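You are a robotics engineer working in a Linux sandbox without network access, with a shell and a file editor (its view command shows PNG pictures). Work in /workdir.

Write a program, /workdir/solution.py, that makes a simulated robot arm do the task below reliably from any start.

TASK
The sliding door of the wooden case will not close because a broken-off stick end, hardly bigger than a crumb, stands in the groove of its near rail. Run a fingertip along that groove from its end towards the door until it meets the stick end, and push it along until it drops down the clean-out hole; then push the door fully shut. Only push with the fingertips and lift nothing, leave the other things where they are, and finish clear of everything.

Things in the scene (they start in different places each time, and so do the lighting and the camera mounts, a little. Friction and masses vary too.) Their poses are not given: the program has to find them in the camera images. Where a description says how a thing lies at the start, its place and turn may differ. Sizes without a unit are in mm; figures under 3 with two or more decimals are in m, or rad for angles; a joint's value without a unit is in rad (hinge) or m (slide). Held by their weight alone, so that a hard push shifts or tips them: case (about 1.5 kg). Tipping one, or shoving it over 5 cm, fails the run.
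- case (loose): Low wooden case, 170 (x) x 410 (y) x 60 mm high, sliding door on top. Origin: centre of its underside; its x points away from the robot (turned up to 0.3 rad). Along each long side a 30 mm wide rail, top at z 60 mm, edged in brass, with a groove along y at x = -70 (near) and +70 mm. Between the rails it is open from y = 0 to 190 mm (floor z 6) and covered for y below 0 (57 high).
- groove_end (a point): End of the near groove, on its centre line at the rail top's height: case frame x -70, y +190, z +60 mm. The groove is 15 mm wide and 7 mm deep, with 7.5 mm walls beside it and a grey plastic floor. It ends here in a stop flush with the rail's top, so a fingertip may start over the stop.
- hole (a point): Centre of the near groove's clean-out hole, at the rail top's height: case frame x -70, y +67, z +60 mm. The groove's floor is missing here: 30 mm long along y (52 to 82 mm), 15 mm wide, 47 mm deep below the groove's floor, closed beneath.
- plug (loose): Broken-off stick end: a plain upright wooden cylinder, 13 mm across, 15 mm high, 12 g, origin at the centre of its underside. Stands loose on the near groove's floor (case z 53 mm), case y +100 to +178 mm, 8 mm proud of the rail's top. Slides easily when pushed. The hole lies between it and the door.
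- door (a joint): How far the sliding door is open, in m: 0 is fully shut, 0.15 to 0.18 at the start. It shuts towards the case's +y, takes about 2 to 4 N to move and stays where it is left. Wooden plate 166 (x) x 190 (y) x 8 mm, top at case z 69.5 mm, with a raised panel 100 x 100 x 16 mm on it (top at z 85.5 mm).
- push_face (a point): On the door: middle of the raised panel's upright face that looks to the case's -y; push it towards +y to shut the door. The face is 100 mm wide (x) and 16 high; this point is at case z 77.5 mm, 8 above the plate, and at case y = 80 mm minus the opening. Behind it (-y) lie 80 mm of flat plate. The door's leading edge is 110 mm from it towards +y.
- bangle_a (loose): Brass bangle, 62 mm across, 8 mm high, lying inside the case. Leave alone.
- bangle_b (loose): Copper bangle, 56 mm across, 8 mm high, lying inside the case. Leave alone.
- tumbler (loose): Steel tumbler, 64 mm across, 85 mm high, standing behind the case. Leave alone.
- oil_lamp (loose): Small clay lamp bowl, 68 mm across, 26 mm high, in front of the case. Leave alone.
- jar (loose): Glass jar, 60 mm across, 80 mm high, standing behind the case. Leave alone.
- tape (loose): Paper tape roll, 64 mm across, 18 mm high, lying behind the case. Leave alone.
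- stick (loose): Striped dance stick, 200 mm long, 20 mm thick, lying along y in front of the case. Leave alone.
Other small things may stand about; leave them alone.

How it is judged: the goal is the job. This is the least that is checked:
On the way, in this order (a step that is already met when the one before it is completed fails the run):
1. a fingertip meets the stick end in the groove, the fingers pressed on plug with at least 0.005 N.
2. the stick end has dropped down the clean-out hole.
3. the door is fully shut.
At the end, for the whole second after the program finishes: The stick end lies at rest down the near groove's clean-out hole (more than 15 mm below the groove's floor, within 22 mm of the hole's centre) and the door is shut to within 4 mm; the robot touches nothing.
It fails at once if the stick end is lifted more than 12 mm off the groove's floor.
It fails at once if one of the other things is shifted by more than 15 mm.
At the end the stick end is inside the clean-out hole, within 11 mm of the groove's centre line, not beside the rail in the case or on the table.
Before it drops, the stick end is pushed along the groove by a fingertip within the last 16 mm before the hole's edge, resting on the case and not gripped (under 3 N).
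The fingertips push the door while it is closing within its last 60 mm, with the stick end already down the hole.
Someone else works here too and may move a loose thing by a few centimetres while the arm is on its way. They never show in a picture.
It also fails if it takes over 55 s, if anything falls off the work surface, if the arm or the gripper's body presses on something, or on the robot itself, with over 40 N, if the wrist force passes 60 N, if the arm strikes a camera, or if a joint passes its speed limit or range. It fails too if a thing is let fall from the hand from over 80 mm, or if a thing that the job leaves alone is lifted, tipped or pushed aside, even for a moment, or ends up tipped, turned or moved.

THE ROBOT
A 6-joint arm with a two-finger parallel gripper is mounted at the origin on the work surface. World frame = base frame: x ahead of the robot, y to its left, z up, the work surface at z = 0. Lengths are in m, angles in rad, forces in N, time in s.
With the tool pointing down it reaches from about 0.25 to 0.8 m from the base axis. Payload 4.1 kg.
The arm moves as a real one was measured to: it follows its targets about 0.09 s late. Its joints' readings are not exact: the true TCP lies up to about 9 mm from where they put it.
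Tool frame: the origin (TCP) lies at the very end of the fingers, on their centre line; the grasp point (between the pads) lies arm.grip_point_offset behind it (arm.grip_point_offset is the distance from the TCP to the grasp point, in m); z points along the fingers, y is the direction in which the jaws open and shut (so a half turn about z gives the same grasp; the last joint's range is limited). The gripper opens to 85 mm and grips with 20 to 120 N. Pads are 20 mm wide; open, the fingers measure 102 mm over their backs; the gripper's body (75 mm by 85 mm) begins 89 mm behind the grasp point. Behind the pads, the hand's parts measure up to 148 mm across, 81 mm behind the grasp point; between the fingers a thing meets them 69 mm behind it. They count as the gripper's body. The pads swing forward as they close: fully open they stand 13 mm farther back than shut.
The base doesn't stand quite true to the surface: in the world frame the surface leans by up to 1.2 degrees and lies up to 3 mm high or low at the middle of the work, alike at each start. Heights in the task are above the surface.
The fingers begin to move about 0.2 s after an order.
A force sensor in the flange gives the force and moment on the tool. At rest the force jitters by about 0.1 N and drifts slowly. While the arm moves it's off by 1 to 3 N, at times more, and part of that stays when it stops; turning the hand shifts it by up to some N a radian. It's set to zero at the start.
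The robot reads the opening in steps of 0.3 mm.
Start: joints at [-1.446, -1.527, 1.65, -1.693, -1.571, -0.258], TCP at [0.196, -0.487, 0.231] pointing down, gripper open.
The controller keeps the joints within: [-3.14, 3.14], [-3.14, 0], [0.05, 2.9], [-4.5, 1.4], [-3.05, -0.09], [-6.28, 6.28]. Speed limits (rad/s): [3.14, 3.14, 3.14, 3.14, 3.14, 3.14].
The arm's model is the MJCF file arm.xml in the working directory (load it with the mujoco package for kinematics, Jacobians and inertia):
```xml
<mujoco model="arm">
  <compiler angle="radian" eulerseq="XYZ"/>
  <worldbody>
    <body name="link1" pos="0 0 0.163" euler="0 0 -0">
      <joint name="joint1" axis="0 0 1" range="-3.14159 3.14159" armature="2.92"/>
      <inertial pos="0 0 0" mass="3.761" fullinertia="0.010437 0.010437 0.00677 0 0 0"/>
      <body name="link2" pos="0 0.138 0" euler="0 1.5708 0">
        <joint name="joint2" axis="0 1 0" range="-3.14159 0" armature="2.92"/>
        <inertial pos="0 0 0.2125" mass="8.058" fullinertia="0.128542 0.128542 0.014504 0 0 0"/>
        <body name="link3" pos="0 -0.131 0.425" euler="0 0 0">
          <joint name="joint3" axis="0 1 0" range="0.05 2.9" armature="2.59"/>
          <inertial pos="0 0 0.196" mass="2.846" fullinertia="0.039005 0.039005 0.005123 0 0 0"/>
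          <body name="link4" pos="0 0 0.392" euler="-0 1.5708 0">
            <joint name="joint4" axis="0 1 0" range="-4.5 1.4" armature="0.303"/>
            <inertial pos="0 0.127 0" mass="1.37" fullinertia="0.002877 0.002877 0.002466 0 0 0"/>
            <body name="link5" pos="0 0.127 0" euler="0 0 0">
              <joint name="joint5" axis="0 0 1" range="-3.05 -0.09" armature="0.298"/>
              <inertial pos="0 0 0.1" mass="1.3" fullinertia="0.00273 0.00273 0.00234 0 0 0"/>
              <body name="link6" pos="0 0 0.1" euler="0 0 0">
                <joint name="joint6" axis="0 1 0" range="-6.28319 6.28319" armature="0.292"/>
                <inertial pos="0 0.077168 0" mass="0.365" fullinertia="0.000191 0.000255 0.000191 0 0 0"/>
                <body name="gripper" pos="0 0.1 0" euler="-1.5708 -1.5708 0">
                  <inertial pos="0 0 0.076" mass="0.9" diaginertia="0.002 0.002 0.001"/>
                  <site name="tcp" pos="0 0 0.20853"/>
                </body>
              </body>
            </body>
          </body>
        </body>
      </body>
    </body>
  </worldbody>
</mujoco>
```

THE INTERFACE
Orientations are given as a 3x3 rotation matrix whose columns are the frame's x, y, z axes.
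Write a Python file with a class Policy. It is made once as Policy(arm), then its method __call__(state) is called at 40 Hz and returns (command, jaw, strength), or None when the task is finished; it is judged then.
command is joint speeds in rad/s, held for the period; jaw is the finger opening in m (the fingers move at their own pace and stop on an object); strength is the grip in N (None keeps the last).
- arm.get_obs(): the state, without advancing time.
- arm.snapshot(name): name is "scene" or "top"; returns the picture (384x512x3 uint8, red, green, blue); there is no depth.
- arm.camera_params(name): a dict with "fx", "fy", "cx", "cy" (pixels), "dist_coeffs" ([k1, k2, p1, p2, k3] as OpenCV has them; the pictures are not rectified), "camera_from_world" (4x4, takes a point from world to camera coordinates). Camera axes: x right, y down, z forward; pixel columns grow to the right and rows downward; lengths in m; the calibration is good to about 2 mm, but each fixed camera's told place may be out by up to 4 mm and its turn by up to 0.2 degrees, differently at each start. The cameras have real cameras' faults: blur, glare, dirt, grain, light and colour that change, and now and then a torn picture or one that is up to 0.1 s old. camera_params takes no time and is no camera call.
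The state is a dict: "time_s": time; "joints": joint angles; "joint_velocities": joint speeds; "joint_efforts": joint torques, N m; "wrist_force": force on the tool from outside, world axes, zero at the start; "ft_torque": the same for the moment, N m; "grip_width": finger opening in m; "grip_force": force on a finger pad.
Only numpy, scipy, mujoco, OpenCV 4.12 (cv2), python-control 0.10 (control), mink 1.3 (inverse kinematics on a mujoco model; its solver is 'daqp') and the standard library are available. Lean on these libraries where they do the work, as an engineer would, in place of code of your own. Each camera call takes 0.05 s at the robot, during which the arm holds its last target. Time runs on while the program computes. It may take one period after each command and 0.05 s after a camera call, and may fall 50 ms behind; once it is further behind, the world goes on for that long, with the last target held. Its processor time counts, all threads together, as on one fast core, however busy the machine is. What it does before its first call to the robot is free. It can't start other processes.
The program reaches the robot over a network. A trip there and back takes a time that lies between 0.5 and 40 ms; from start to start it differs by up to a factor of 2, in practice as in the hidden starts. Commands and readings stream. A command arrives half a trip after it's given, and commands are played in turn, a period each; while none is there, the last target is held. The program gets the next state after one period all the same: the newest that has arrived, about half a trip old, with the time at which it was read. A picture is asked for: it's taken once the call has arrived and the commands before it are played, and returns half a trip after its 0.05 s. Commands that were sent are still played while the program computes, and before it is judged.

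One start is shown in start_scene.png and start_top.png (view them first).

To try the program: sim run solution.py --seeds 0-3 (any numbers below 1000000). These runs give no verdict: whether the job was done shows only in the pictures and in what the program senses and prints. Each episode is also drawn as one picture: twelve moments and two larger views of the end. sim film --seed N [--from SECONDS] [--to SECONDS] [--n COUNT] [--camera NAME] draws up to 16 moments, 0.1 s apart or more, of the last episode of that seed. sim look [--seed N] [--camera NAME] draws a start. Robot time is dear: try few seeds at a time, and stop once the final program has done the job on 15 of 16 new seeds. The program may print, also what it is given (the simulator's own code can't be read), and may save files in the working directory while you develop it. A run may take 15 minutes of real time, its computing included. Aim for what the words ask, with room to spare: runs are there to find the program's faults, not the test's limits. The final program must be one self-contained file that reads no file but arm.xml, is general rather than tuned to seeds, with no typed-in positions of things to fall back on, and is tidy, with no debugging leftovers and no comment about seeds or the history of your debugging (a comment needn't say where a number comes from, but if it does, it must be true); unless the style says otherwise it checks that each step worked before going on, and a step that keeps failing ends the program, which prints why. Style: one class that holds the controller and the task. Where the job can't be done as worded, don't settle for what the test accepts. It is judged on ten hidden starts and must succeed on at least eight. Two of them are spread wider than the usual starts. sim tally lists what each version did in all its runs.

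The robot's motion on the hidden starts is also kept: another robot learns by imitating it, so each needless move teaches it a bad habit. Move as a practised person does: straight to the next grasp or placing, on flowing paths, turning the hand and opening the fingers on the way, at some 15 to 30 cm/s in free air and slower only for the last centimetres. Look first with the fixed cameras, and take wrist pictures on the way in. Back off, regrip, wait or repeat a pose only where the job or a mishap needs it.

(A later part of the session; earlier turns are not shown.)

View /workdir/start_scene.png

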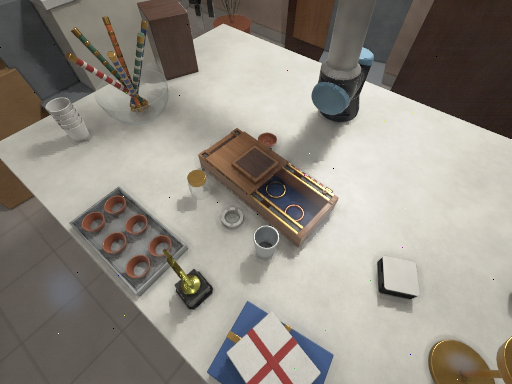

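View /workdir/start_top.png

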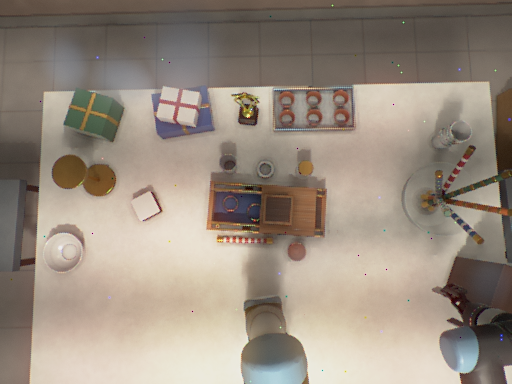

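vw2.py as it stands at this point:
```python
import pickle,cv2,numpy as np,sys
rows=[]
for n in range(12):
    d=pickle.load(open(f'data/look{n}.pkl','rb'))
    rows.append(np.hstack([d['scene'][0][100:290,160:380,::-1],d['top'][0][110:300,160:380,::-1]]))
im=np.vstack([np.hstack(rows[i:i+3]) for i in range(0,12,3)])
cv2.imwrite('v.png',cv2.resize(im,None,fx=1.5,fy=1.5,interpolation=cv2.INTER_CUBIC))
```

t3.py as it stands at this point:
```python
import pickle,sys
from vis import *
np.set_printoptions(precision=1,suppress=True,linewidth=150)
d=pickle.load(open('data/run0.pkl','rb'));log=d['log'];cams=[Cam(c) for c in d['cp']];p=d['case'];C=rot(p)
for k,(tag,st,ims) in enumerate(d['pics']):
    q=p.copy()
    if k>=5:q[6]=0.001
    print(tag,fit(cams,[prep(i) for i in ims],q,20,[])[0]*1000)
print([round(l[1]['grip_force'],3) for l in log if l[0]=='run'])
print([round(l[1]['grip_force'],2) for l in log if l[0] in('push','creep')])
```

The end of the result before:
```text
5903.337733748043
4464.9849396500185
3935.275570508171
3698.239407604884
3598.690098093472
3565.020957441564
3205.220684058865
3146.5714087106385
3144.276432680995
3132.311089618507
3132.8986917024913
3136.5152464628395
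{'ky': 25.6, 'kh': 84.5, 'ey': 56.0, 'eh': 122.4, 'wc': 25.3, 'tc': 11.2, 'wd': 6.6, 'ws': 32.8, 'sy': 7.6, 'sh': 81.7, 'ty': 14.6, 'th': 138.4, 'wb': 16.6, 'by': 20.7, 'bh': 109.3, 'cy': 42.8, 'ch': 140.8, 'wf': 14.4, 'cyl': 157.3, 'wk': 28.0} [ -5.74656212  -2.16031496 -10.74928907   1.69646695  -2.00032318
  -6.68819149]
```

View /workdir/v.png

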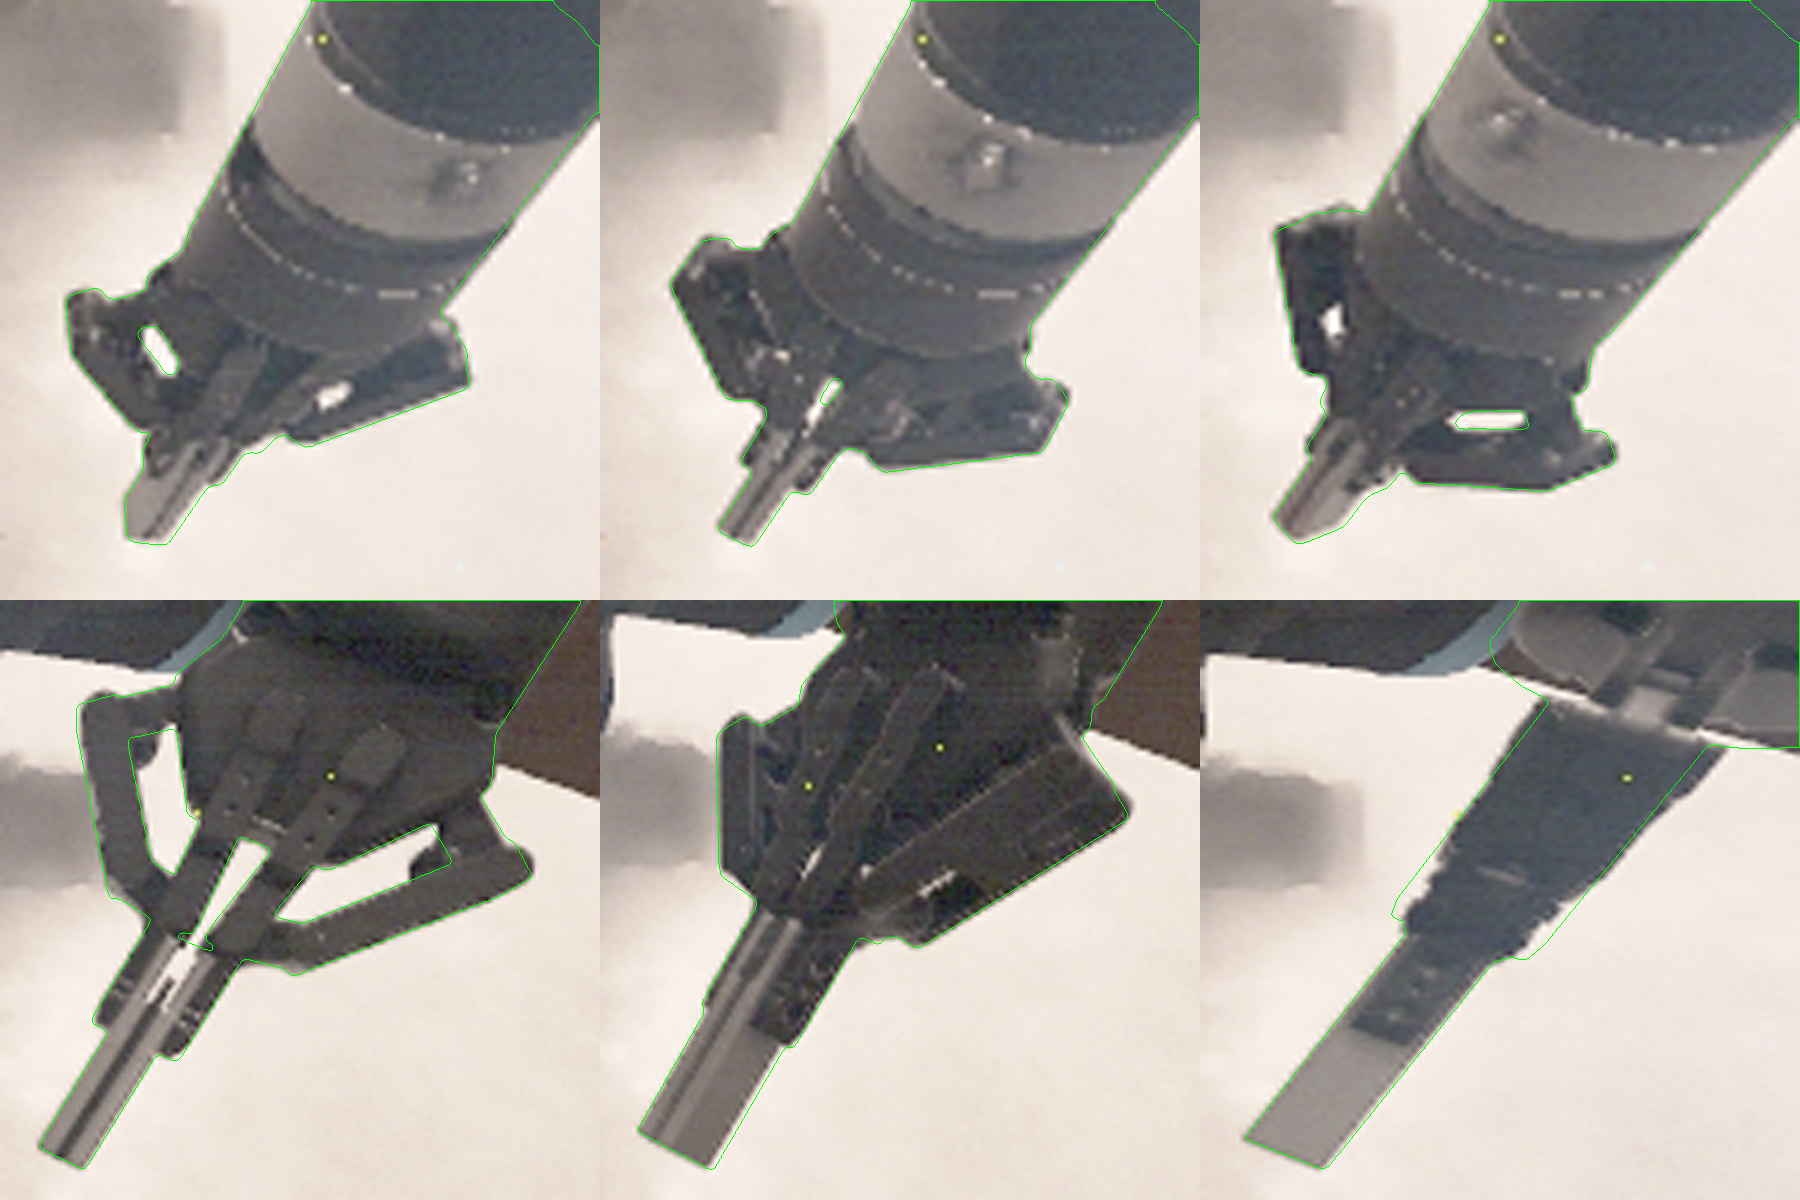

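```bash
cd /workdir; cat > solution.py <<'E'
"""Sweep the stick end along the case's near groove into the clean-out hole, then shut the door.

The case and the closed hand are found by fitting a rendered model of both to the camera pictures.
Seeing the two in one picture cancels the errors of the camera's mount and of the joint readings;
a touch on the groove's end stop supplies the depth that one picture leaves open. The finger pads'
force tells when the stick end is met, when it drops, and when the door reaches its stop.

Shapes and places on the case are written in mm, everything else is in m, rad, N and s.
"""
from types import SimpleNamespace

import cv2
import mujoco
import numpy as np
from scipy.spatial.transform import Rotation

MM = 1e-3
PERIOD = 0.025
TRIES = 3

# Places and sizes in the case's frame, mm.
GROOVE_X = -70.0
RAIL_Z = 60.0
STOP_Y = 200.0          # fingertip over the groove's end stop
HOLE_Y = 67.0
HOLE_EDGE_Y = 82.0
PLUG_RADIUS = 6.5
FACE_SHUT_Y = 80.0      # push face when the door is shut
TIP_HALF = 7.3          # half the closed fingertips' thickness
SKIM_Z = RAIL_Z + 2.5
HOVER_Z = RAIL_Z + 25.0
CLEAR_Z = 112.0         # above the door's panel
PUSH_START_Z, PUSH_END_Z = 79.5, 75.0
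SHUT_WITHIN = 2.5

# Motion.
FREE_SPEED = 0.28
DOOR_SPEED = 0.10
GROOVE_SPEED = 0.06
FEEL_SPEED = 0.014
ACCELERATION = 0.6
MAX_JOINT_SPEED = 2.0
GRIP = 20.0

# Finger pad forces, N.
PLUG_FORCE = 0.003
TOUCH_FORCE = 0.15
STOP_RISE = 0.25
BLOCKED_FORCE = 1.0
DOOR_BLOCKED_FORCE = 6.0

# The estimate is one vector: the case's place and turn, the door's opening, the case's apparent
# shift in the top camera, and the hand's offset from where the joint readings put it.
PLACE, TURN, YAW, OPENING, TOP_SHIFT, OFFSET = slice(0, 3), slice(3, 6), 5, 6, slice(7, 9), slice(9, 12)
FREE, HELD = 1.0, 1e-7
FIRST_SPREAD = np.array([FREE, FREE, 0.003, 0.01, 0.01, FREE, FREE, 0.005, 0.005, HELD, HELD, HELD])
LATER_SPREAD = np.array([FREE, FREE, HELD, HELD, HELD, FREE, FREE, HELD, HELD, FREE, FREE, HELD])
PIXEL_WEIGHT = 0.04     # neighbouring pixels' errors are far from independent
MIN_MATCH = 0.3

# Surfaces of the model: a rough colour for the coarse search, and a typical height in mm.
(TABLE, WOOD, SIDE_X, SIDE_Y, LINING, FLOOR, BRASS, GROOVE, HOLE, COVER,
 DOOR, DOOR_X, DOOR_Y, RIM, INSET, FINGER_X, FINGER_Y, LINKS, BODY, WRIST, ARM) = range(21)
SURFACES = np.array([
    (170, 165, 155, 30), (140, 92, 62, 60), (100, 68, 48, 30), (100, 68, 48, 30), (65, 45, 35, 35),
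    (50, 60, 90, 6), (160, 120, 60, 60), (85, 85, 80, 53), (50, 35, 28, 53), (80, 55, 42, 57),
    (140, 92, 62, 70), (100, 68, 48, 67), (100, 68, 48, 70), (140, 92, 62, 85), (90, 68, 55, 85),
    (95, 95, 95, 20), (110, 110, 110, 20), (35, 35, 35, 105), (50, 50, 50, 180), (115, 115, 115, 225),
    (55, 55, 55, 270)], np.float32)
BLACK_LEVEL = 12
ROUGH_COLOURS = np.log(SURFACES[:, :3] + BLACK_LEVEL)
HEIGHTS = SURFACES[:, 3] * MM


# ---------------------------------------------------------------- shapes: lists of (quad, surface)

def lid(x0, x1, y0, y1, z, surface):
    return [([(x0, y0, z), (x1, y0, z), (x1, y1, z), (x0, y1, z)], surface)]


def walls(x0, x1, y0, y1, z0, z1, x_surface, y_surface, inward=False):
    corners = [(x0, y0), (x1, y0), (x1, y1), (x0, y1)]
    faces = []
    for i, a in enumerate(corners):
        b = corners[(i + 1) % 4]
        quad = [(*a, z0), (*b, z0), (*b, z1), (*a, z1)]
        faces.append((quad[::-1] if inward else quad, x_surface if i % 2 else y_surface))
    return faces


def prism(outline, extent, side_surface, cap_surface):
    near = np.array(outline, float)
    far, n = near + extent, len(near)
    faces = [([near[i - 1], near[i], far[i], far[i - 1]], side_surface) for i in range(n)]
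    faces += [([cap[0], *cap[i:i + 3]], cap_surface) for cap in (near, far) for i in range(1, n - 2, 2)]
    centre = (near + far).mean(0) / 2
    return [(q if np.cross(q[1] - q[0], q[2] - q[1]) @ (q[0] - centre) > 0 else q[::-1], s) for q, s in faces]


def link(a, b, thickness, width):
    """A bar of the finger linkage between two (y, z) pivots."""
    a, b = np.array(a, float), np.array(b, float)
    along = (b - a) / np.linalg.norm(b - a) * thickness / 2
    across = np.array([-along[1], along[0]])
    a, b = a - 0.6 * along, b + 0.6 * along
    outline = [(-width / 2, *p) for p in (a - across, b - across, b + across, a + across)]
    return prism(outline, (width, 0, 0), LINKS, LINKS)


def mesh(faces):
    return np.array([q for q, _ in faces], float) * MM, np.array([s for _, s in faces])


def case_mesh():
    """The case with its door shut, in drawing order."""
    faces = lid(-55, 55, -190, 190, 6, FLOOR) + walls(-55, 55, -190, 190, 6, 56, LINING, LINING, True)
    faces += lid(-55, 55, -190, 0, 57, COVER) + walls(-85, 85, -205, 205, 0, 56, SIDE_X, SIDE_Y)
    faces += lid(-85, 85, -205, -190, 56, WOOD) + lid(-85, 85, 190, 205, 56, WOOD)
    for x in (-70, 70):
        faces += lid(x - 7.5, x + 7.5, -197, 190, 53, GROOVE) + lid(x - 7.5, x + 7.5, 52, 82, 53, HOLE)
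        faces += walls(x - 7.5, x + 7.5, -197, 190, 53, 60, LINING, LINING, True)
        faces += walls(x - 15, x + 15, -205, 205, 56, 60, LINING if x < 0 else SIDE_X, SIDE_Y)
        faces += lid(x - 15, x + 15, -205, -197, 60, WOOD) + lid(x - 15, x + 15, 190, 205, 60, WOOD)
        for edge in (x - 15, x + 7.5):
            faces += lid(edge, edge + 7.5, -197, -190, 60, WOOD) + lid(edge, edge + 7.5, -190, 190, 60, BRASS)
    faces += walls(-83, 83, 0, 190, 60, 69.5, DOOR_X, DOOR_Y) + lid(-83, 83, 0, 190, 69.5, DOOR)
    faces += walls(-50, 50, 80, 180, 69.5, 85.5, DOOR_X, DOOR_Y) + lid(-50, 50, 80, 180, 85.5, RIM)
    return mesh(faces + lid(-42, 42, 88, 172, 85.5, INSET))


def hand_mesh():
    """The closed hand standing on its fingertips, jaws along y, in drawing order for a view from above."""
    tip = [(-10, -TIP_HALF, 0), (-10, TIP_HALF, 0), (-10, TIP_HALF, 72), (-10, -TIP_HALF, 72)]
    faces = link((-10.3, 43), (-10.3, 74), 6, 14) + prism(tip, (20, 0, 0), FINGER_Y, FINGER_X)
    faces += link((10.3, 43), (10.3, 74), 6, 14)
    for s in (-1, 1):
        knuckle, heel, elbow = (s * 7.6, 81.5), (s * 25.5, 84.5), (s * 56, 122.5)
        faces += link(knuckle, heel, 11, 14.5) + link(heel, elbow, 11, 25.5)
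        faces += link(elbow, (s * 30.6, 141), 11, 7) + link(knuckle, (s * 14.5, 138.5), 11, 33)
    palm = [(-8.5, y, z) for y, z in ((-21, 109), (21, 109), (43, 141), (34, 160), (-34, 160), (-43, 141))]
    faces += prism(palm, (17, 0, 0), LINKS, LINKS)
    for radius, z0, z1, surface in ((37.5, 157, 208.5, BODY), (37.5, 208.5, 240, WRIST), (45, 245, 330, ARM)):
        ring = [(radius * np.cos(t), radius * np.sin(t), z0) for t in np.arange(16) * np.pi / 8]
        faces += prism(ring, (0, 0, z1 - z0), surface, surface)
    return mesh(faces)


CASE_QUADS, CASE_SURFACES = case_mesh()
HAND_QUADS, HAND_SURFACES = hand_mesh()
POINTING_DOWN = np.diag([1.0, -1.0, -1.0])


def case_axes(estimate):
    return Rotation.from_euler("XYZ", estimate[TURN]).as_matrix()


def posed(estimate, hand=None):
    """World quads and surfaces of the case and, given the tool's (position, axes), of the hand."""
    quads = CASE_QUADS.copy()
    quads[CASE_SURFACES >= DOOR, :, 1] -= estimate[OPENING]
    quads = quads @ case_axes(estimate).T + estimate[PLACE]
    if hand is None:
        return quads, CASE_SURFACES
    hand_quads = HAND_QUADS @ (hand[1] @ POINTING_DOWN).T + hand[0] + estimate[OFFSET]
    return np.concatenate([quads, hand_quads]), np.concatenate([CASE_SURFACES, HAND_SURFACES])


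# ---------------------------------------------------------------- vision

def make_camera(name, params):
    pose = np.array(params["camera_from_world"])
    return SimpleNamespace(
        name=name, axes=pose[:3, :3], origin=-pose[:3, :3].T @ pose[:3, 3],
        focal=np.array([params["fx"], params["fy"]]), centre=np.array([params["cx"], params["cy"]]),
        radial=np.array(params["dist_coeffs"])[[0, 1, 4]])


def project(camera, points):
    local = (points - camera.origin) @ camera.axes.T
    plane = local[..., :2] / local[..., 2:]
    r2 = (plane ** 2).sum(-1, keepdims=True)
    k1, k2, k3 = camera.radial
    return plane * (1 + r2 * (k1 + r2 * (k2 + r2 * k3))) * camera.focal + camera.centre


def window(camera, quads, image, margin):
    """(left, top, width, height) of the part of the image around the quads."""
    pixels = project(camera, quads).reshape(-1, 2)
    size = np.array(image.shape[1::-1])
    low = np.clip(pixels.min(0) - margin, 0, size - 16).astype(int)
    high = np.clip(pixels.max(0) + margin, low + 16, size).astype(int)
    return (*low, *(high - low))


def render(camera, quads, surfaces, box, oversample=3):
    """The share that each surface has of each pixel in the box, blurred like the pictures."""
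    left, top, width, height = box
    normals = np.cross(quads[:, 1] - quads[:, 0], quads[:, 2] - quads[:, 1])
    facing = (normals * (camera.origin - quads[:, 0])).sum(1) > 0
    corners = (project(camera, quads[facing]) - (left, top) + 0.5) * oversample - 0.5
    fine = np.zeros((height * oversample, width * oversample), np.uint8)
    for quad, surface in zip(np.round(corners * 16).astype(np.int32), surfaces[facing]):
        cv2.fillConvexPoly(fine, quad, int(surface), cv2.LINE_8, 4)
    rows, columns = (np.arange(n) // oversample for n in fine.shape)
    bins = (rows[:, None] * width + columns) * len(SURFACES) + fine
    counts = np.bincount(bins.ravel(), minlength=width * height * len(SURFACES))
    shares = counts.astype(np.float32).reshape(height, width, -1) / oversample ** 2
    return cv2.GaussianBlur(shares, (5, 5), 0.85)


def local_contrast(image):
    """Redness and brightness with slow changes, such as shade and glare, taken out."""
    features = np.dstack([image[..., 0] - image[..., 2], image.mean(2) / 2])
    return features - cv2.blur(features, (15, 15))


def search_case(camera, image, estimate, reach, turn):
    """Slide and turn the case's rendering over the image, both seen square on to the rails' plane."""
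    cell, half = 0.005, np.array([32, 50])
    slack = np.round(np.array(reach) / cell).astype(int)

    def square_on(picture, cells, corner=(0, 0)):
        x, y = np.meshgrid(*(np.arange(-n, n + 1) * cell for n in cells))
        pixels = project(camera, np.dstack([x, y, np.full_like(x, RAIL_Z * MM)]) + estimate[PLACE]) - corner
        return local_contrast(cv2.remap(picture, pixels.astype(np.float32), None, cv2.INTER_LINEAR,
                                        borderMode=cv2.BORDER_REPLICATE))

    quads, surfaces = posed(estimate)
    box = window(camera, quads, image, 5)
    template = square_on(render(camera, quads, surfaces, box, 2) @ ROUGH_COLOURS, half, box[:2])
    seen = square_on(image, half + slack)
    yaws = np.arange(-turn, turn + 0.02, 0.04)
    scores = []
    for yaw in yaws:
        spin = cv2.getRotationMatrix2D(half.tolist(), -np.degrees(yaw), 1)
        turned = cv2.warpAffine(template, spin, template.shape[1::-1])
        scores.append(cv2.matchTemplate(seen, turned, cv2.TM_CCOEFF_NORMED))
    best, row, column = np.unravel_index(np.argmax(scores), np.shape(scores))
    found = estimate.copy()
    found[:2] += ((column, row) - slack) * cell
    found[YAW] += yaws[best]
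    return found, scores[best][row, column]


def search_hand(camera, image, estimate, hand):
    """Slide the hand's rendering over the image to get its offset to within a pixel."""
    slack = 9
    quads, surfaces = posed(estimate, hand)
    gripper = quads[(surfaces >= FINGER_X) & (surfaces <= BODY)]
    left, top, width, height = box = window(camera, gripper, image, 3 + slack)
    template = local_contrast(render(camera, quads, surfaces, box, 2) @ ROUGH_COLOURS)
    seen = local_contrast(image[top:top + height, left:left + width])
    scores = cv2.matchTemplate(seen, template[slack:-slack, slack:-slack], cv2.TM_CCOEFF_NORMED)
    _, score, _, best = cv2.minMaxLoc(scores)
    middle = gripper.mean((0, 1))
    pixels_per_m = (project(camera, middle + np.eye(3)[:2] * MM) - project(camera, middle)).T / MM
    found = estimate.copy()
    found[OFFSET][:2] += np.linalg.solve(pixels_per_m, np.array(best) - slack)
    return found, score


def compare(camera, image, estimate, hand):
    """Gauss-Newton normal equations for bringing the rendered model on to one image."""
    quads, surfaces = posed(estimate, hand)
    from_top = camera.name == "top"
    quads[..., :2] += estimate[TOP_SHIFT] * from_top
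    left, top, width, height = box = window(camera, quads[surfaces <= BODY], image, 5)
    shares = render(camera, quads, surfaces, box)
    image = image[top:top + height, left:left + width]
    used = cv2.dilate(np.uint8(shares[..., TABLE] < 0.5), np.ones((5, 5), np.uint8)) > 0
    used &= cv2.dilate(np.uint8(shares[..., ARM] > 0.1), np.ones((9, 9), np.uint8)) == 0
    mix, seen = shares[used], image[used]

    # Each surface takes the colour that the picture gives it; what the model lacks counts little.
    weight = np.ones(len(seen), np.float32)
    for _ in range(2):
        weighted = mix.T * weight
        colours = np.linalg.solve(weighted @ mix + 0.05 * np.eye(len(SURFACES)),
                                  weighted @ seen + 0.05 * seen.mean(0)).astype(np.float32)
        error = ((seen - mix @ colours) ** 2).sum(1)
        weight = 1 / (1 + error / (3 * np.median(error) + 1e-9))
    model = (shares.reshape(-1, len(SURFACES)) @ colours).reshape(image.shape)
    trust = np.zeros((height, width), np.float32)
    trust[used] = weight
    residual = image - model
    shade = cv2.blur(residual * trust[..., None], (9, 9)) / (cv2.blur(trust, (9, 9))[..., None] + 1e-4)
    residual = (residual - shade)[used]
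    error = (residual ** 2).sum(1)
    weight = PIXEL_WEIGHT / (np.median(error) + error / 6 + 1e-9)

    # Only the model's edges tell its pose.
    du, dv = (cv2.Sobel(model, -1, *order, ksize=1)[used] / 2 for order in ((1, 0), (0, 1)))
    edge = (du ** 2 + dv ** 2).sum(1) > 1e-4
    mix, residual, weight, du, dv = (a[edge] for a in (mix, residual, weight, du, dv))
    plane = (np.argwhere(used)[edge, ::-1] + (left, top) - camera.centre) / camera.focal
    rays = np.c_[plane, np.ones(len(plane))] @ camera.axes
    on_hand = mix[:, FINGER_X:].sum(1, keepdims=True) > 0.02
    on_door = mix[:, DOOR:FINGER_X].sum(1, keepdims=True) > 0.05
    z = mix @ HEIGHTS + estimate[2]
    if hand is not None:
        hand_mix = mix[on_hand[:, 0], FINGER_X:]
        z[on_hand[:, 0]] = hand[0][2] + hand_mix @ HEIGHTS[FINGER_X:] / hand_mix.sum(1)
    depth = ((z - camera.origin[2]) / rays[:, 2])[:, None]
    lever = camera.origin + depth * rays - estimate[PLACE]
    flows = []
    for i in range(2):
        move = camera.focal[i] / depth * (camera.axes[i] - plane[:, i:i + 1] * camera.axes[2])
        slide = -move @ case_axes(estimate)[:, 1:2]
        of_case = np.c_[move, np.cross(lever, move), on_door * slide, from_top * move[:, :2]]
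        flows.append(np.c_[~on_hand * of_case, on_hand * move])
    jacobian = -(du[..., None] * flows[0][:, None] + dv[..., None] * flows[1][:, None]).reshape(-1, len(estimate))
    weighted = jacobian.T * np.repeat(weight, 3)
    return weighted @ jacobian, weighted @ residual.ravel()


def refine(views, estimate, prior, spread, hand=None):
    """Fit the estimate to the (camera, image) views, held to the prior as tightly as spread says."""
    estimate = estimate.copy()
    for _ in range(12):
        matrix, vector = np.diag(spread ** -2.0), (prior - estimate) / spread ** 2
        for camera, image in views:
            view_matrix, view_vector = compare(camera, image, estimate, hand)
            matrix, vector = matrix + view_matrix, vector + view_vector
        step = np.linalg.solve(matrix, vector)
        estimate += 1.3 * step
        if difference(step, 0) < 0.15 * MM:
            break
    return estimate


def difference(a, b):
    """The farthest, roughly, that two estimates put any part of the case or hand apart."""
    gap = np.abs(a - b)
    gap[TURN] *= 0.2
    return gap.max()


# ---------------------------------------------------------------- paths

def rounded_path(points, rounding):
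    """Distances, points and speed limits along a polyline whose corners are rounded off."""
    points = np.array(points)
    legs = np.diff(points, axis=0)
    lengths = np.linalg.norm(legs, axis=1) + 1e-9
    room = lengths / 2
    room[[0, -1]] *= 1.8
    t = np.linspace(0, 1, 25)[:, None]
    path = [points[0]]
    for i in range(1, len(points) - 1):
        enter = points[i] - legs[i - 1] * min(rounding, room[i - 1]) / lengths[i - 1]
        leave = points[i] + legs[i] * min(rounding, room[i]) / lengths[i]
        path.extend((1 - t) ** 2 * enter + 2 * t * (1 - t) * points[i] + t ** 2 * leave)
    path = np.array(path + [points[-1]])
    along = np.r_[0, np.cumsum(np.linalg.norm(np.diff(path, axis=0), axis=1) + 1e-9)]
    distance = np.linspace(0, along[-1], max(5, int(along[-1] / (2 * MM))))
    path = np.column_stack([np.interp(distance, along, axis) for axis in path.T])
    bend = np.linalg.norm(np.diff(path, 2, axis=0), axis=1) / distance[1] ** 2
    return distance, path, np.sqrt(ACCELERATION / (np.pad(bend, 1) + 1e-3))


# ---------------------------------------------------------------- controller and task

class Policy:
    """The task is a generator that yields one command per period."""

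    def __init__(self, arm):
        cv2.setNumThreads(1)
        self.arm = arm
        self.model = mujoco.MjModel.from_xml_path("arm.xml")
        self.data = mujoco.MjData(self.model)
        self.site = self.model.site("tcp").id
        self.scene, self.top = (make_camera(name, arm.camera_params(name)) for name in ("scene", "top"))
        self.state = None
        self.joints = self.position = self.axes = None      # as commanded
        self.speed = 0.0
        self.estimate = None
        self.task = self.run()

    def __call__(self, state):
        self.state = state
        return next(self.task, None)

    # ---- task

    def run(self):
        self.joints = np.array(self.state["joints"], float)
        self.position, self.axes = self.tool_pose(self.joints)
        if not self.find_case():
            print("Stopped: the case cannot be made out in the pictures.")
            return
        for name, step in (("clear the groove", self.clear_groove), ("shut the door", self.shut_door)):
            for _ in range(TRIES):
                fault = yield from step()
                if fault is None:
                    break
                print(f"Trying to {name}: {fault}.")
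                yield from self.rise()
            else:
                print(f"Stopped: could not {name} in {TRIES} tries.")
                return

    def clear_groove(self):
        """Touch down on the end stop and run along the groove to the hole. Returns a fault or None."""
        hover = self.place(GROOVE_X, STOP_Y, HOVER_Z)
        lead_in = hover + 0.15 * (self.position - hover)
        lead_in[2] = hover[2] + min(0.07, 0.4 * np.linalg.norm(self.position - hover))
        if (yield from self.move([lead_in, hover], FREE_SPEED, rounding=0.3, axes=self.working_axes())):
            return "the fingers met something on the way"
        if not (yield from self.look()):
            return "the case and the hand cannot be made out"
        if not (yield from self.touch_stop()):
            return "the groove's end stop is not where it was seen"

        pushed_to = []

        def blocked():
            if self.pad_force() > PLUG_FORCE:
                pushed_to.append(self.tip()[1] - TIP_HALF - PLUG_RADIUS)
            return self.pad_force() > BLOCKED_FORCE

        x, y, _ = self.tip()
        lift = [self.place(x, y, SKIM_Z), self.place(GROOVE_X, STOP_Y - 4, SKIM_Z)]
        yield from self.move(lift, GROOVE_SPEED, end_speed=GROOVE_SPEED, rounding=2 * MM, until=lambda: False)
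        run_end = self.place(GROOVE_X, HOLE_Y + PLUG_RADIUS + TIP_HALF - 2, SKIM_Z)
        if (yield from self.move([run_end], GROOVE_SPEED, until=blocked)):
            return "something blocks the fingertips in the groove"
        yield from self.hold(2)
        if self.pad_force() > PLUG_FORCE:
            return "the stick end has not dropped"
        if not pushed_to or pushed_to[-1] > HOLE_EDGE_Y + 8:
            return "the stick end was not felt all the way to the hole"
        return None

    def touch_stop(self):
        """Lower the fingertips on to the end stop and correct the hand's offset by where they land."""
        above = [self.place(GROOVE_X, STOP_Y, z) for z in (RAIL_Z + 18, RAIL_Z + 11)]
        rest = self.state["wrist_force"][2]

        def landed():
            return self.pad_force() > TOUCH_FORCE or self.state["wrist_force"][2] - rest > 6.0

        touched = yield from self.move(above, FREE_SPEED, FEEL_SPEED, axes=self.working_axes(), until=landed)
        if not touched:
            touched = yield from self.move([self.place(GROOVE_X, STOP_Y, RAIL_Z - 15)], FEEL_SPEED, until=landed)
        if touched:
            sight = self.position - self.scene.origin
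            self.estimate[OFFSET] += sight * (RAIL_Z - self.tip()[2]) * MM / sight[2]
        return touched

    def shut_door(self):
        """Come down behind the door's panel and push it home. Returns a fault or None."""
        opening = self.estimate[OPENING] / MM
        shut_y = FACE_SHUT_Y - TIP_HALF
        meet_y = shut_y - opening
        x, y, _ = self.tip()
        way = [self.place(x, y, CLEAR_Z), self.place(0, meet_y - 24, CLEAR_Z),
               self.place(0, meet_y - 22, PUSH_START_Z), self.place(0, meet_y - 7, PUSH_START_Z)]
        near = self.place(0, meet_y + 12, PUSH_START_Z)
        fault = None
        if (yield from self.move(way, FREE_SPEED, 0.05, rounding=0.05, axes=self.working_axes())):
            fault = "the fingers met something on the way"
        elif not (yield from self.move([near], 0.05, 0.05, until=lambda: self.pad_force() > TOUCH_FORCE)):
            fault = "the panel is not where it was seen"
        else:
            fault = yield from self.push_home(self.tip()[1] + opening)

        x, y, z = self.tip()
        away = [self.place(x, y - 12, z), self.place(x, y - 16, CLEAR_Z + 15)]
        yield from self.move(away, FREE_SPEED, rounding=0.02, until=lambda: False)
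        if not (yield from self.look()):
            return fault or "the door cannot be made out"
        if self.estimate[OPENING] / MM > SHUT_WITHIN:
            return fault or f"the door is still {self.estimate[OPENING] / MM:.0f} mm open"
        return None

    def push_home(self, shut_y):
        """Push until the door's stop is felt, gently enough to leave the case in place."""
        # The push slopes downwards, so that the fingertips' friction presses the case on to the table.
        def too_hard():
            return self.pad_force() > DOOR_BLOCKED_FORCE

        forces = []

        def at_stop():
            forces.append(self.pad_force())
            return self.tip()[1] > shut_y - 6 and forces[-1] - min(forces[-6:]) > STOP_RISE

        if (yield from self.move([self.place(0, shut_y - 4, PUSH_END_Z)], DOOR_SPEED, FEEL_SPEED, until=too_hard)):
            return "the door is jammed"
        yield from self.move([self.place(0, shut_y + 4, PUSH_END_Z - 0.5)], FEEL_SPEED, until=at_stop)
        return None

    def rise(self):
        x, y, z = self.tip()
        yield from self.move([self.place(x, y, max(z, HOVER_Z))], FREE_SPEED, until=lambda: False)

    # ---- seeing

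    def picture(self, camera):
        pixels = self.arm.snapshot(camera.name).astype(np.float32)
        return camera, cv2.GaussianBlur(np.log(pixels + BLACK_LEVEL), (5, 5), 0.6)

    def find_case(self):
        """Search the table in the top view, then fit both views until two pairs of pictures agree."""
        # The search is centred on the point of the table in the middle of the top view.
        start = np.zeros(len(FIRST_SPREAD))
        start[PLACE] = self.top.origin - self.top.axes[2] * self.top.origin[2] / self.top.axes[2, 2]
        start[OPENING] = 0.165
        for _ in range(2 * TRIES):
            views = [self.picture(self.scene), self.picture(self.top)]
            if self.estimate is not None:
                again = refine(views, self.estimate, start, FIRST_SPREAD)
                if difference(again, self.estimate) < 2.5 * MM:
                    self.estimate = (self.estimate + again) / 2
                    return True
            rough, score = search_case(*views[1], start, (0.25, 0.3), 0.48)
            self.estimate = refine(views, rough, start, FIRST_SPREAD) if score > MIN_MATCH else None
        return False

    def look(self):
        """Find the case, the door and the resting hand in the scene view until two pictures agree."""
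        yield from self.hold(4)
        hand, last = (self.position, self.axes), None
        for _ in range(2 * TRIES):
            view = self.picture(self.scene)
            if last is not None:
                again = refine([view], last, self.estimate, LATER_SPREAD, hand)
                if difference(again, last) < 1.5 * MM:
                    self.estimate = again
                    return True
            rough, case_score = search_case(*view, self.estimate, (0.07, 0.07), 0.2)
            rough, hand_score = search_hand(*view, rough, hand)
            found = min(case_score, hand_score) > MIN_MATCH
            last = refine([view], rough, self.estimate, LATER_SPREAD, hand) if found else None
        return False

    # ---- frames and senses

    def place(self, x, y, z):
        """The tool position to command so that the fingertips are at a point of the case's frame."""
        local = np.array([x, y, z]) * MM
        return self.estimate[PLACE] + case_axes(self.estimate) @ local - self.estimate[OFFSET]

    def tip(self):
        """Where the fingertips are now, in the case's frame."""
        position, _ = self.tool_pose(self.state["joints"])
        return (position + self.estimate[OFFSET] - self.estimate[PLACE]) @ case_axes(self.estimate) / MM

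    def working_axes(self):
        """Fingers down, with their flat backs facing along the grooves."""
        return Rotation.from_euler("z", self.estimate[YAW]).as_matrix() @ POINTING_DOWN

    def pad_force(self):
        return self.state["grip_force"]

    def tool_pose(self, joints):
        self.data.qpos[:] = joints
        mujoco.mj_kinematics(self.model, self.data)
        return self.data.site_xpos[self.site].copy(), self.data.site_xmat[self.site].reshape(3, 3).copy()

    # ---- moving

    def command(self, position, axes):
        """The command that takes the arm's target to a tool pose in one period, fingers shut."""
        joints, jacobian = self.joints.copy(), np.zeros((6, 6))
        for _ in range(2):
            at, facing = self.tool_pose(joints)
            mujoco.mj_comPos(self.model, self.data)
            mujoco.mj_jacSite(self.model, self.data, jacobian[:3], jacobian[3:], self.site)
            error = np.r_[position - at, Rotation.from_matrix(axes @ facing.T).as_rotvec()]
            joints += np.linalg.solve(jacobian, error)
        speeds = (joints - self.joints) / PERIOD
        speeds /= max(1.0, np.abs(speeds).max() / MAX_JOINT_SPEED)
        self.joints = self.joints + speeds * PERIOD
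        self.position, self.axes = position, axes
        return speeds, 0.0, GRIP

    def hold(self, periods):
        self.speed = 0.0
        for _ in range(periods):
            yield self.command(self.position, self.axes)

    def move(self, points, speed, end_speed=0.0, rounding=0.01, axes=None, until=None):
        """Flow through the points, turning to axes on the way.

        Returns True if until() cut the move short; by default any firm touch does.
        """
        distance, path, limit = rounded_path([self.position, *points], rounding)
        limit = np.minimum(limit, speed)
        limit[-1] = min(limit[-1], end_speed)
        # Brake in good time for every slow stretch ahead.
        energy = np.minimum.accumulate((limit ** 2 + 2 * ACCELERATION * distance)[::-1])[::-1]
        squared_limit = np.maximum(energy - 2 * ACCELERATION * distance, 0)
        first_axes = self.axes
        turn = np.zeros(3) if axes is None else Rotation.from_matrix(axes @ first_axes.T).as_rotvec()
        gone, length = 0.0, distance[-1]
        while gone < length:
            if until() if until else self.pad_force() > BLOCKED_FORCE:
                return True
            allowed = np.sqrt(np.interp(gone + self.speed * PERIOD / 2, distance, squared_limit))
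            self.speed = max(min(self.speed + ACCELERATION * PERIOD, allowed), 0.005)
            gone = min(gone + self.speed * PERIOD, length)
            share = gone / length
            turned = Rotation.from_rotvec(turn * share ** 2 * (3 - 2 * share)).as_matrix() @ first_axes
            yield self.command(np.array([np.interp(gone, distance, axis) for axis in path.T]), turned)
        return False
E
python - <<'E'
s=open('/workdir/solution.py').read()
s=s.replace('''            fault = yield from self.push_home(self.tip()[1] + opening)

''','''            fault = yield from self.push_home(self.tip()[1] + opening)
            self.estimate[OPENING] = (shut_y - self.tip()[1]) * MM

''')
open('/workdir/solution.py','w').write(s)
E
cat > t6.py <<'E'
import pickle,time,solution as S
from solution import *
np.set_printoptions(precision=1,suppress=True,linewidth=170)
class Arm:
    def __init__(s,cp,pics): s.cp=cp;s.pics=pics;s.n={'scene':0,'top':0}
    def camera_params(s,n): return s.cp[n]
    def snapshot(s,n): s.n[n]+=1;return s.pics[n][(s.n[n]-1)%len(s.pics[n])]
R=[]
for n in range(12):
    d=pickle.load(open(f'data/look{n}.pkl','rb'));a=Arm({c:d[c+'_p'] for c in('scene','top')},d);P=Policy(a);t=time.time()
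    print(P.find_case(),P.estimate*1000,a.n,'%.2f'%(time.time()-t));R.append(P.estimate*1000)
print(np.mean(R,0),np.std(R,0))
d=pickle.load(open('data/run0.pkl','rb'));cp=dict(zip(('scene','top'),d['cp']))
a=Arm(cp,{c:[d['pics'][0][2][i]] for i,c in enumerate(cp)});P=Policy(a);P.find_case();print(P.estimate*1000)
for k,(tag,st,ims) in enumerate(d['pics'][1:]):
    a.pics['scene']=[ims[0]];P.joints=st['joints'].copy();P.position,P.axes=P.tool_pose(P.joints);P.axes=P.axes@np.diag([-1,-1,1]);P.state=st
    if k==4:P.estimate[6]=0
    P.hold=lambda n:iter(());t=time.time()
    try: next(P.look())
    except StopIteration as e: print(tag,e.value,P.estimate*1000,P.tip(),'%.2f'%(time.time()-t))
E
OMP_NUM_THREADS=1 python t6.py
```

```text
True [505.3   9.5   1.9  -4.   -6.4 -32.9 174.5  -5.4   4.1   0.    0.    0. ] {'scene': 2, 'top': 2} 0.22
True [ 527.9  -40.8    7.1   -7.3   -8.9 -244.9  165.5    4.4    2.1    0.     0.     0. ] {'scene': 2, 'top': 2} 0.30
True [568.3 -89.7   3.2  -6.   -1.4  42.2 171.7  -1.3  -4.1   0.    0.    0. ] {'scene': 2, 'top': 2} 0.21
True [ 565.5  -33.3    4.6    0.7   -2.5 -206.6  175.4   -2.6   -2.3    0.     0.     0. ] {'scene': 2, 'top': 2} 0.19
True [ 548.4  122.9    6.1    0.5  -11.9 -107.2  149.9   -4.7   -1.3    0.     0.     0. ] {'scene': 2, 'top': 2} 0.19
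True [ 523.8  -26.5   -1.5   -4.8    2.1 -203.8  157.4    7.2   -2.7    0.     0.     0. ] {'scene': 2, 'top': 2} 0.24
True [508.2  41.6   4.5  -8.8  -1.4 -53.3 170.   -5.4  -2.9   0.    0.    0. ] {'scene': 2, 'top': 2} 0.16
True [ 499.7   33.     2.7   -8.    10.7 -137.5  173.6   -0.2   -3.4    0.     0.     0. ] {'scene': 2, 'top': 2} 0.18
True [522.5  68.1  -1.    0.2   3.5 142.2 152.9  -1.3  -1.1   0.    0.    0. ] {'scene': 2, 'top': 2} 0.24
True [ 550.1  -38.7    7.2    1.1  -16.3 -184.9  150.6    2.3   -3.2    0.     0.     0. ] {'scene': 2, 'top': 2} 0.26
True [534.4 -12.4   6.4  -2.2  -5.5 -57.  153.3  -4.3  -4.9   0.    0.    0. ] {'scene': 2, 'top': 2} 0.20
True [ 450.3   40.1   -2.5    2.7    5.1 -233.1  179.6   -0.3    1.1    0.     0.     0. ] {'scene': 2, 'top': 2} 0.25
[ 525.4    6.2    3.2   -3.    -2.7 -106.4  164.5   -1.    -1.6    0.     0.     0. ] [ 31.2  55.5   3.3   3.8   7.3 114.2  10.5   3.8   2.6   0.    0.    0. ]
[ 527.9  -40.6    7.    -4.6   -9.9 -245.2  165.5    4.4    1.9    0.     0.     0. ]
hover True [ 527.1  -40.8    7.    -4.6   -9.9 -245.2  166.9    4.4    1.9   -6.3   -5.8   -0. ] [-69.3 197.9  79.2] 0.08
up True [ 527.4  -40.5    7.    -4.6   -9.9 -246.3  166.6    4.4    1.9   -6.4   -5.8   -0. ] [-69.9 197.5  64.6] 0.05
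run True [ 527.4  -40.5    7.    -4.6   -9.9 -246.2  164.3    4.4    1.9   -7.5   -6.2   -0. ] [-71.   69.8  64.3] 0.07
over True [ 527.6  -40.6    7.    -4.6   -9.9 -244.5  165.     4.4    1.9  -11.8   -8.9   -0. ] [  -5.  -132.4   77.2] 0.08
hold True [ 529.5  -34.6    7.    -4.6   -9.9 -250.7   -1.5    4.4    1.9   -8.    -7.9   -0. ] [-2.  68.2 77.4] 0.06
out True [ 529.9  -33.6    7.    -4.6   -9.9 -250.8   -0.7    4.4    1.9   -9.    -8.4   -0. ] [ -1.8  21.7 153.1] 0.06
```

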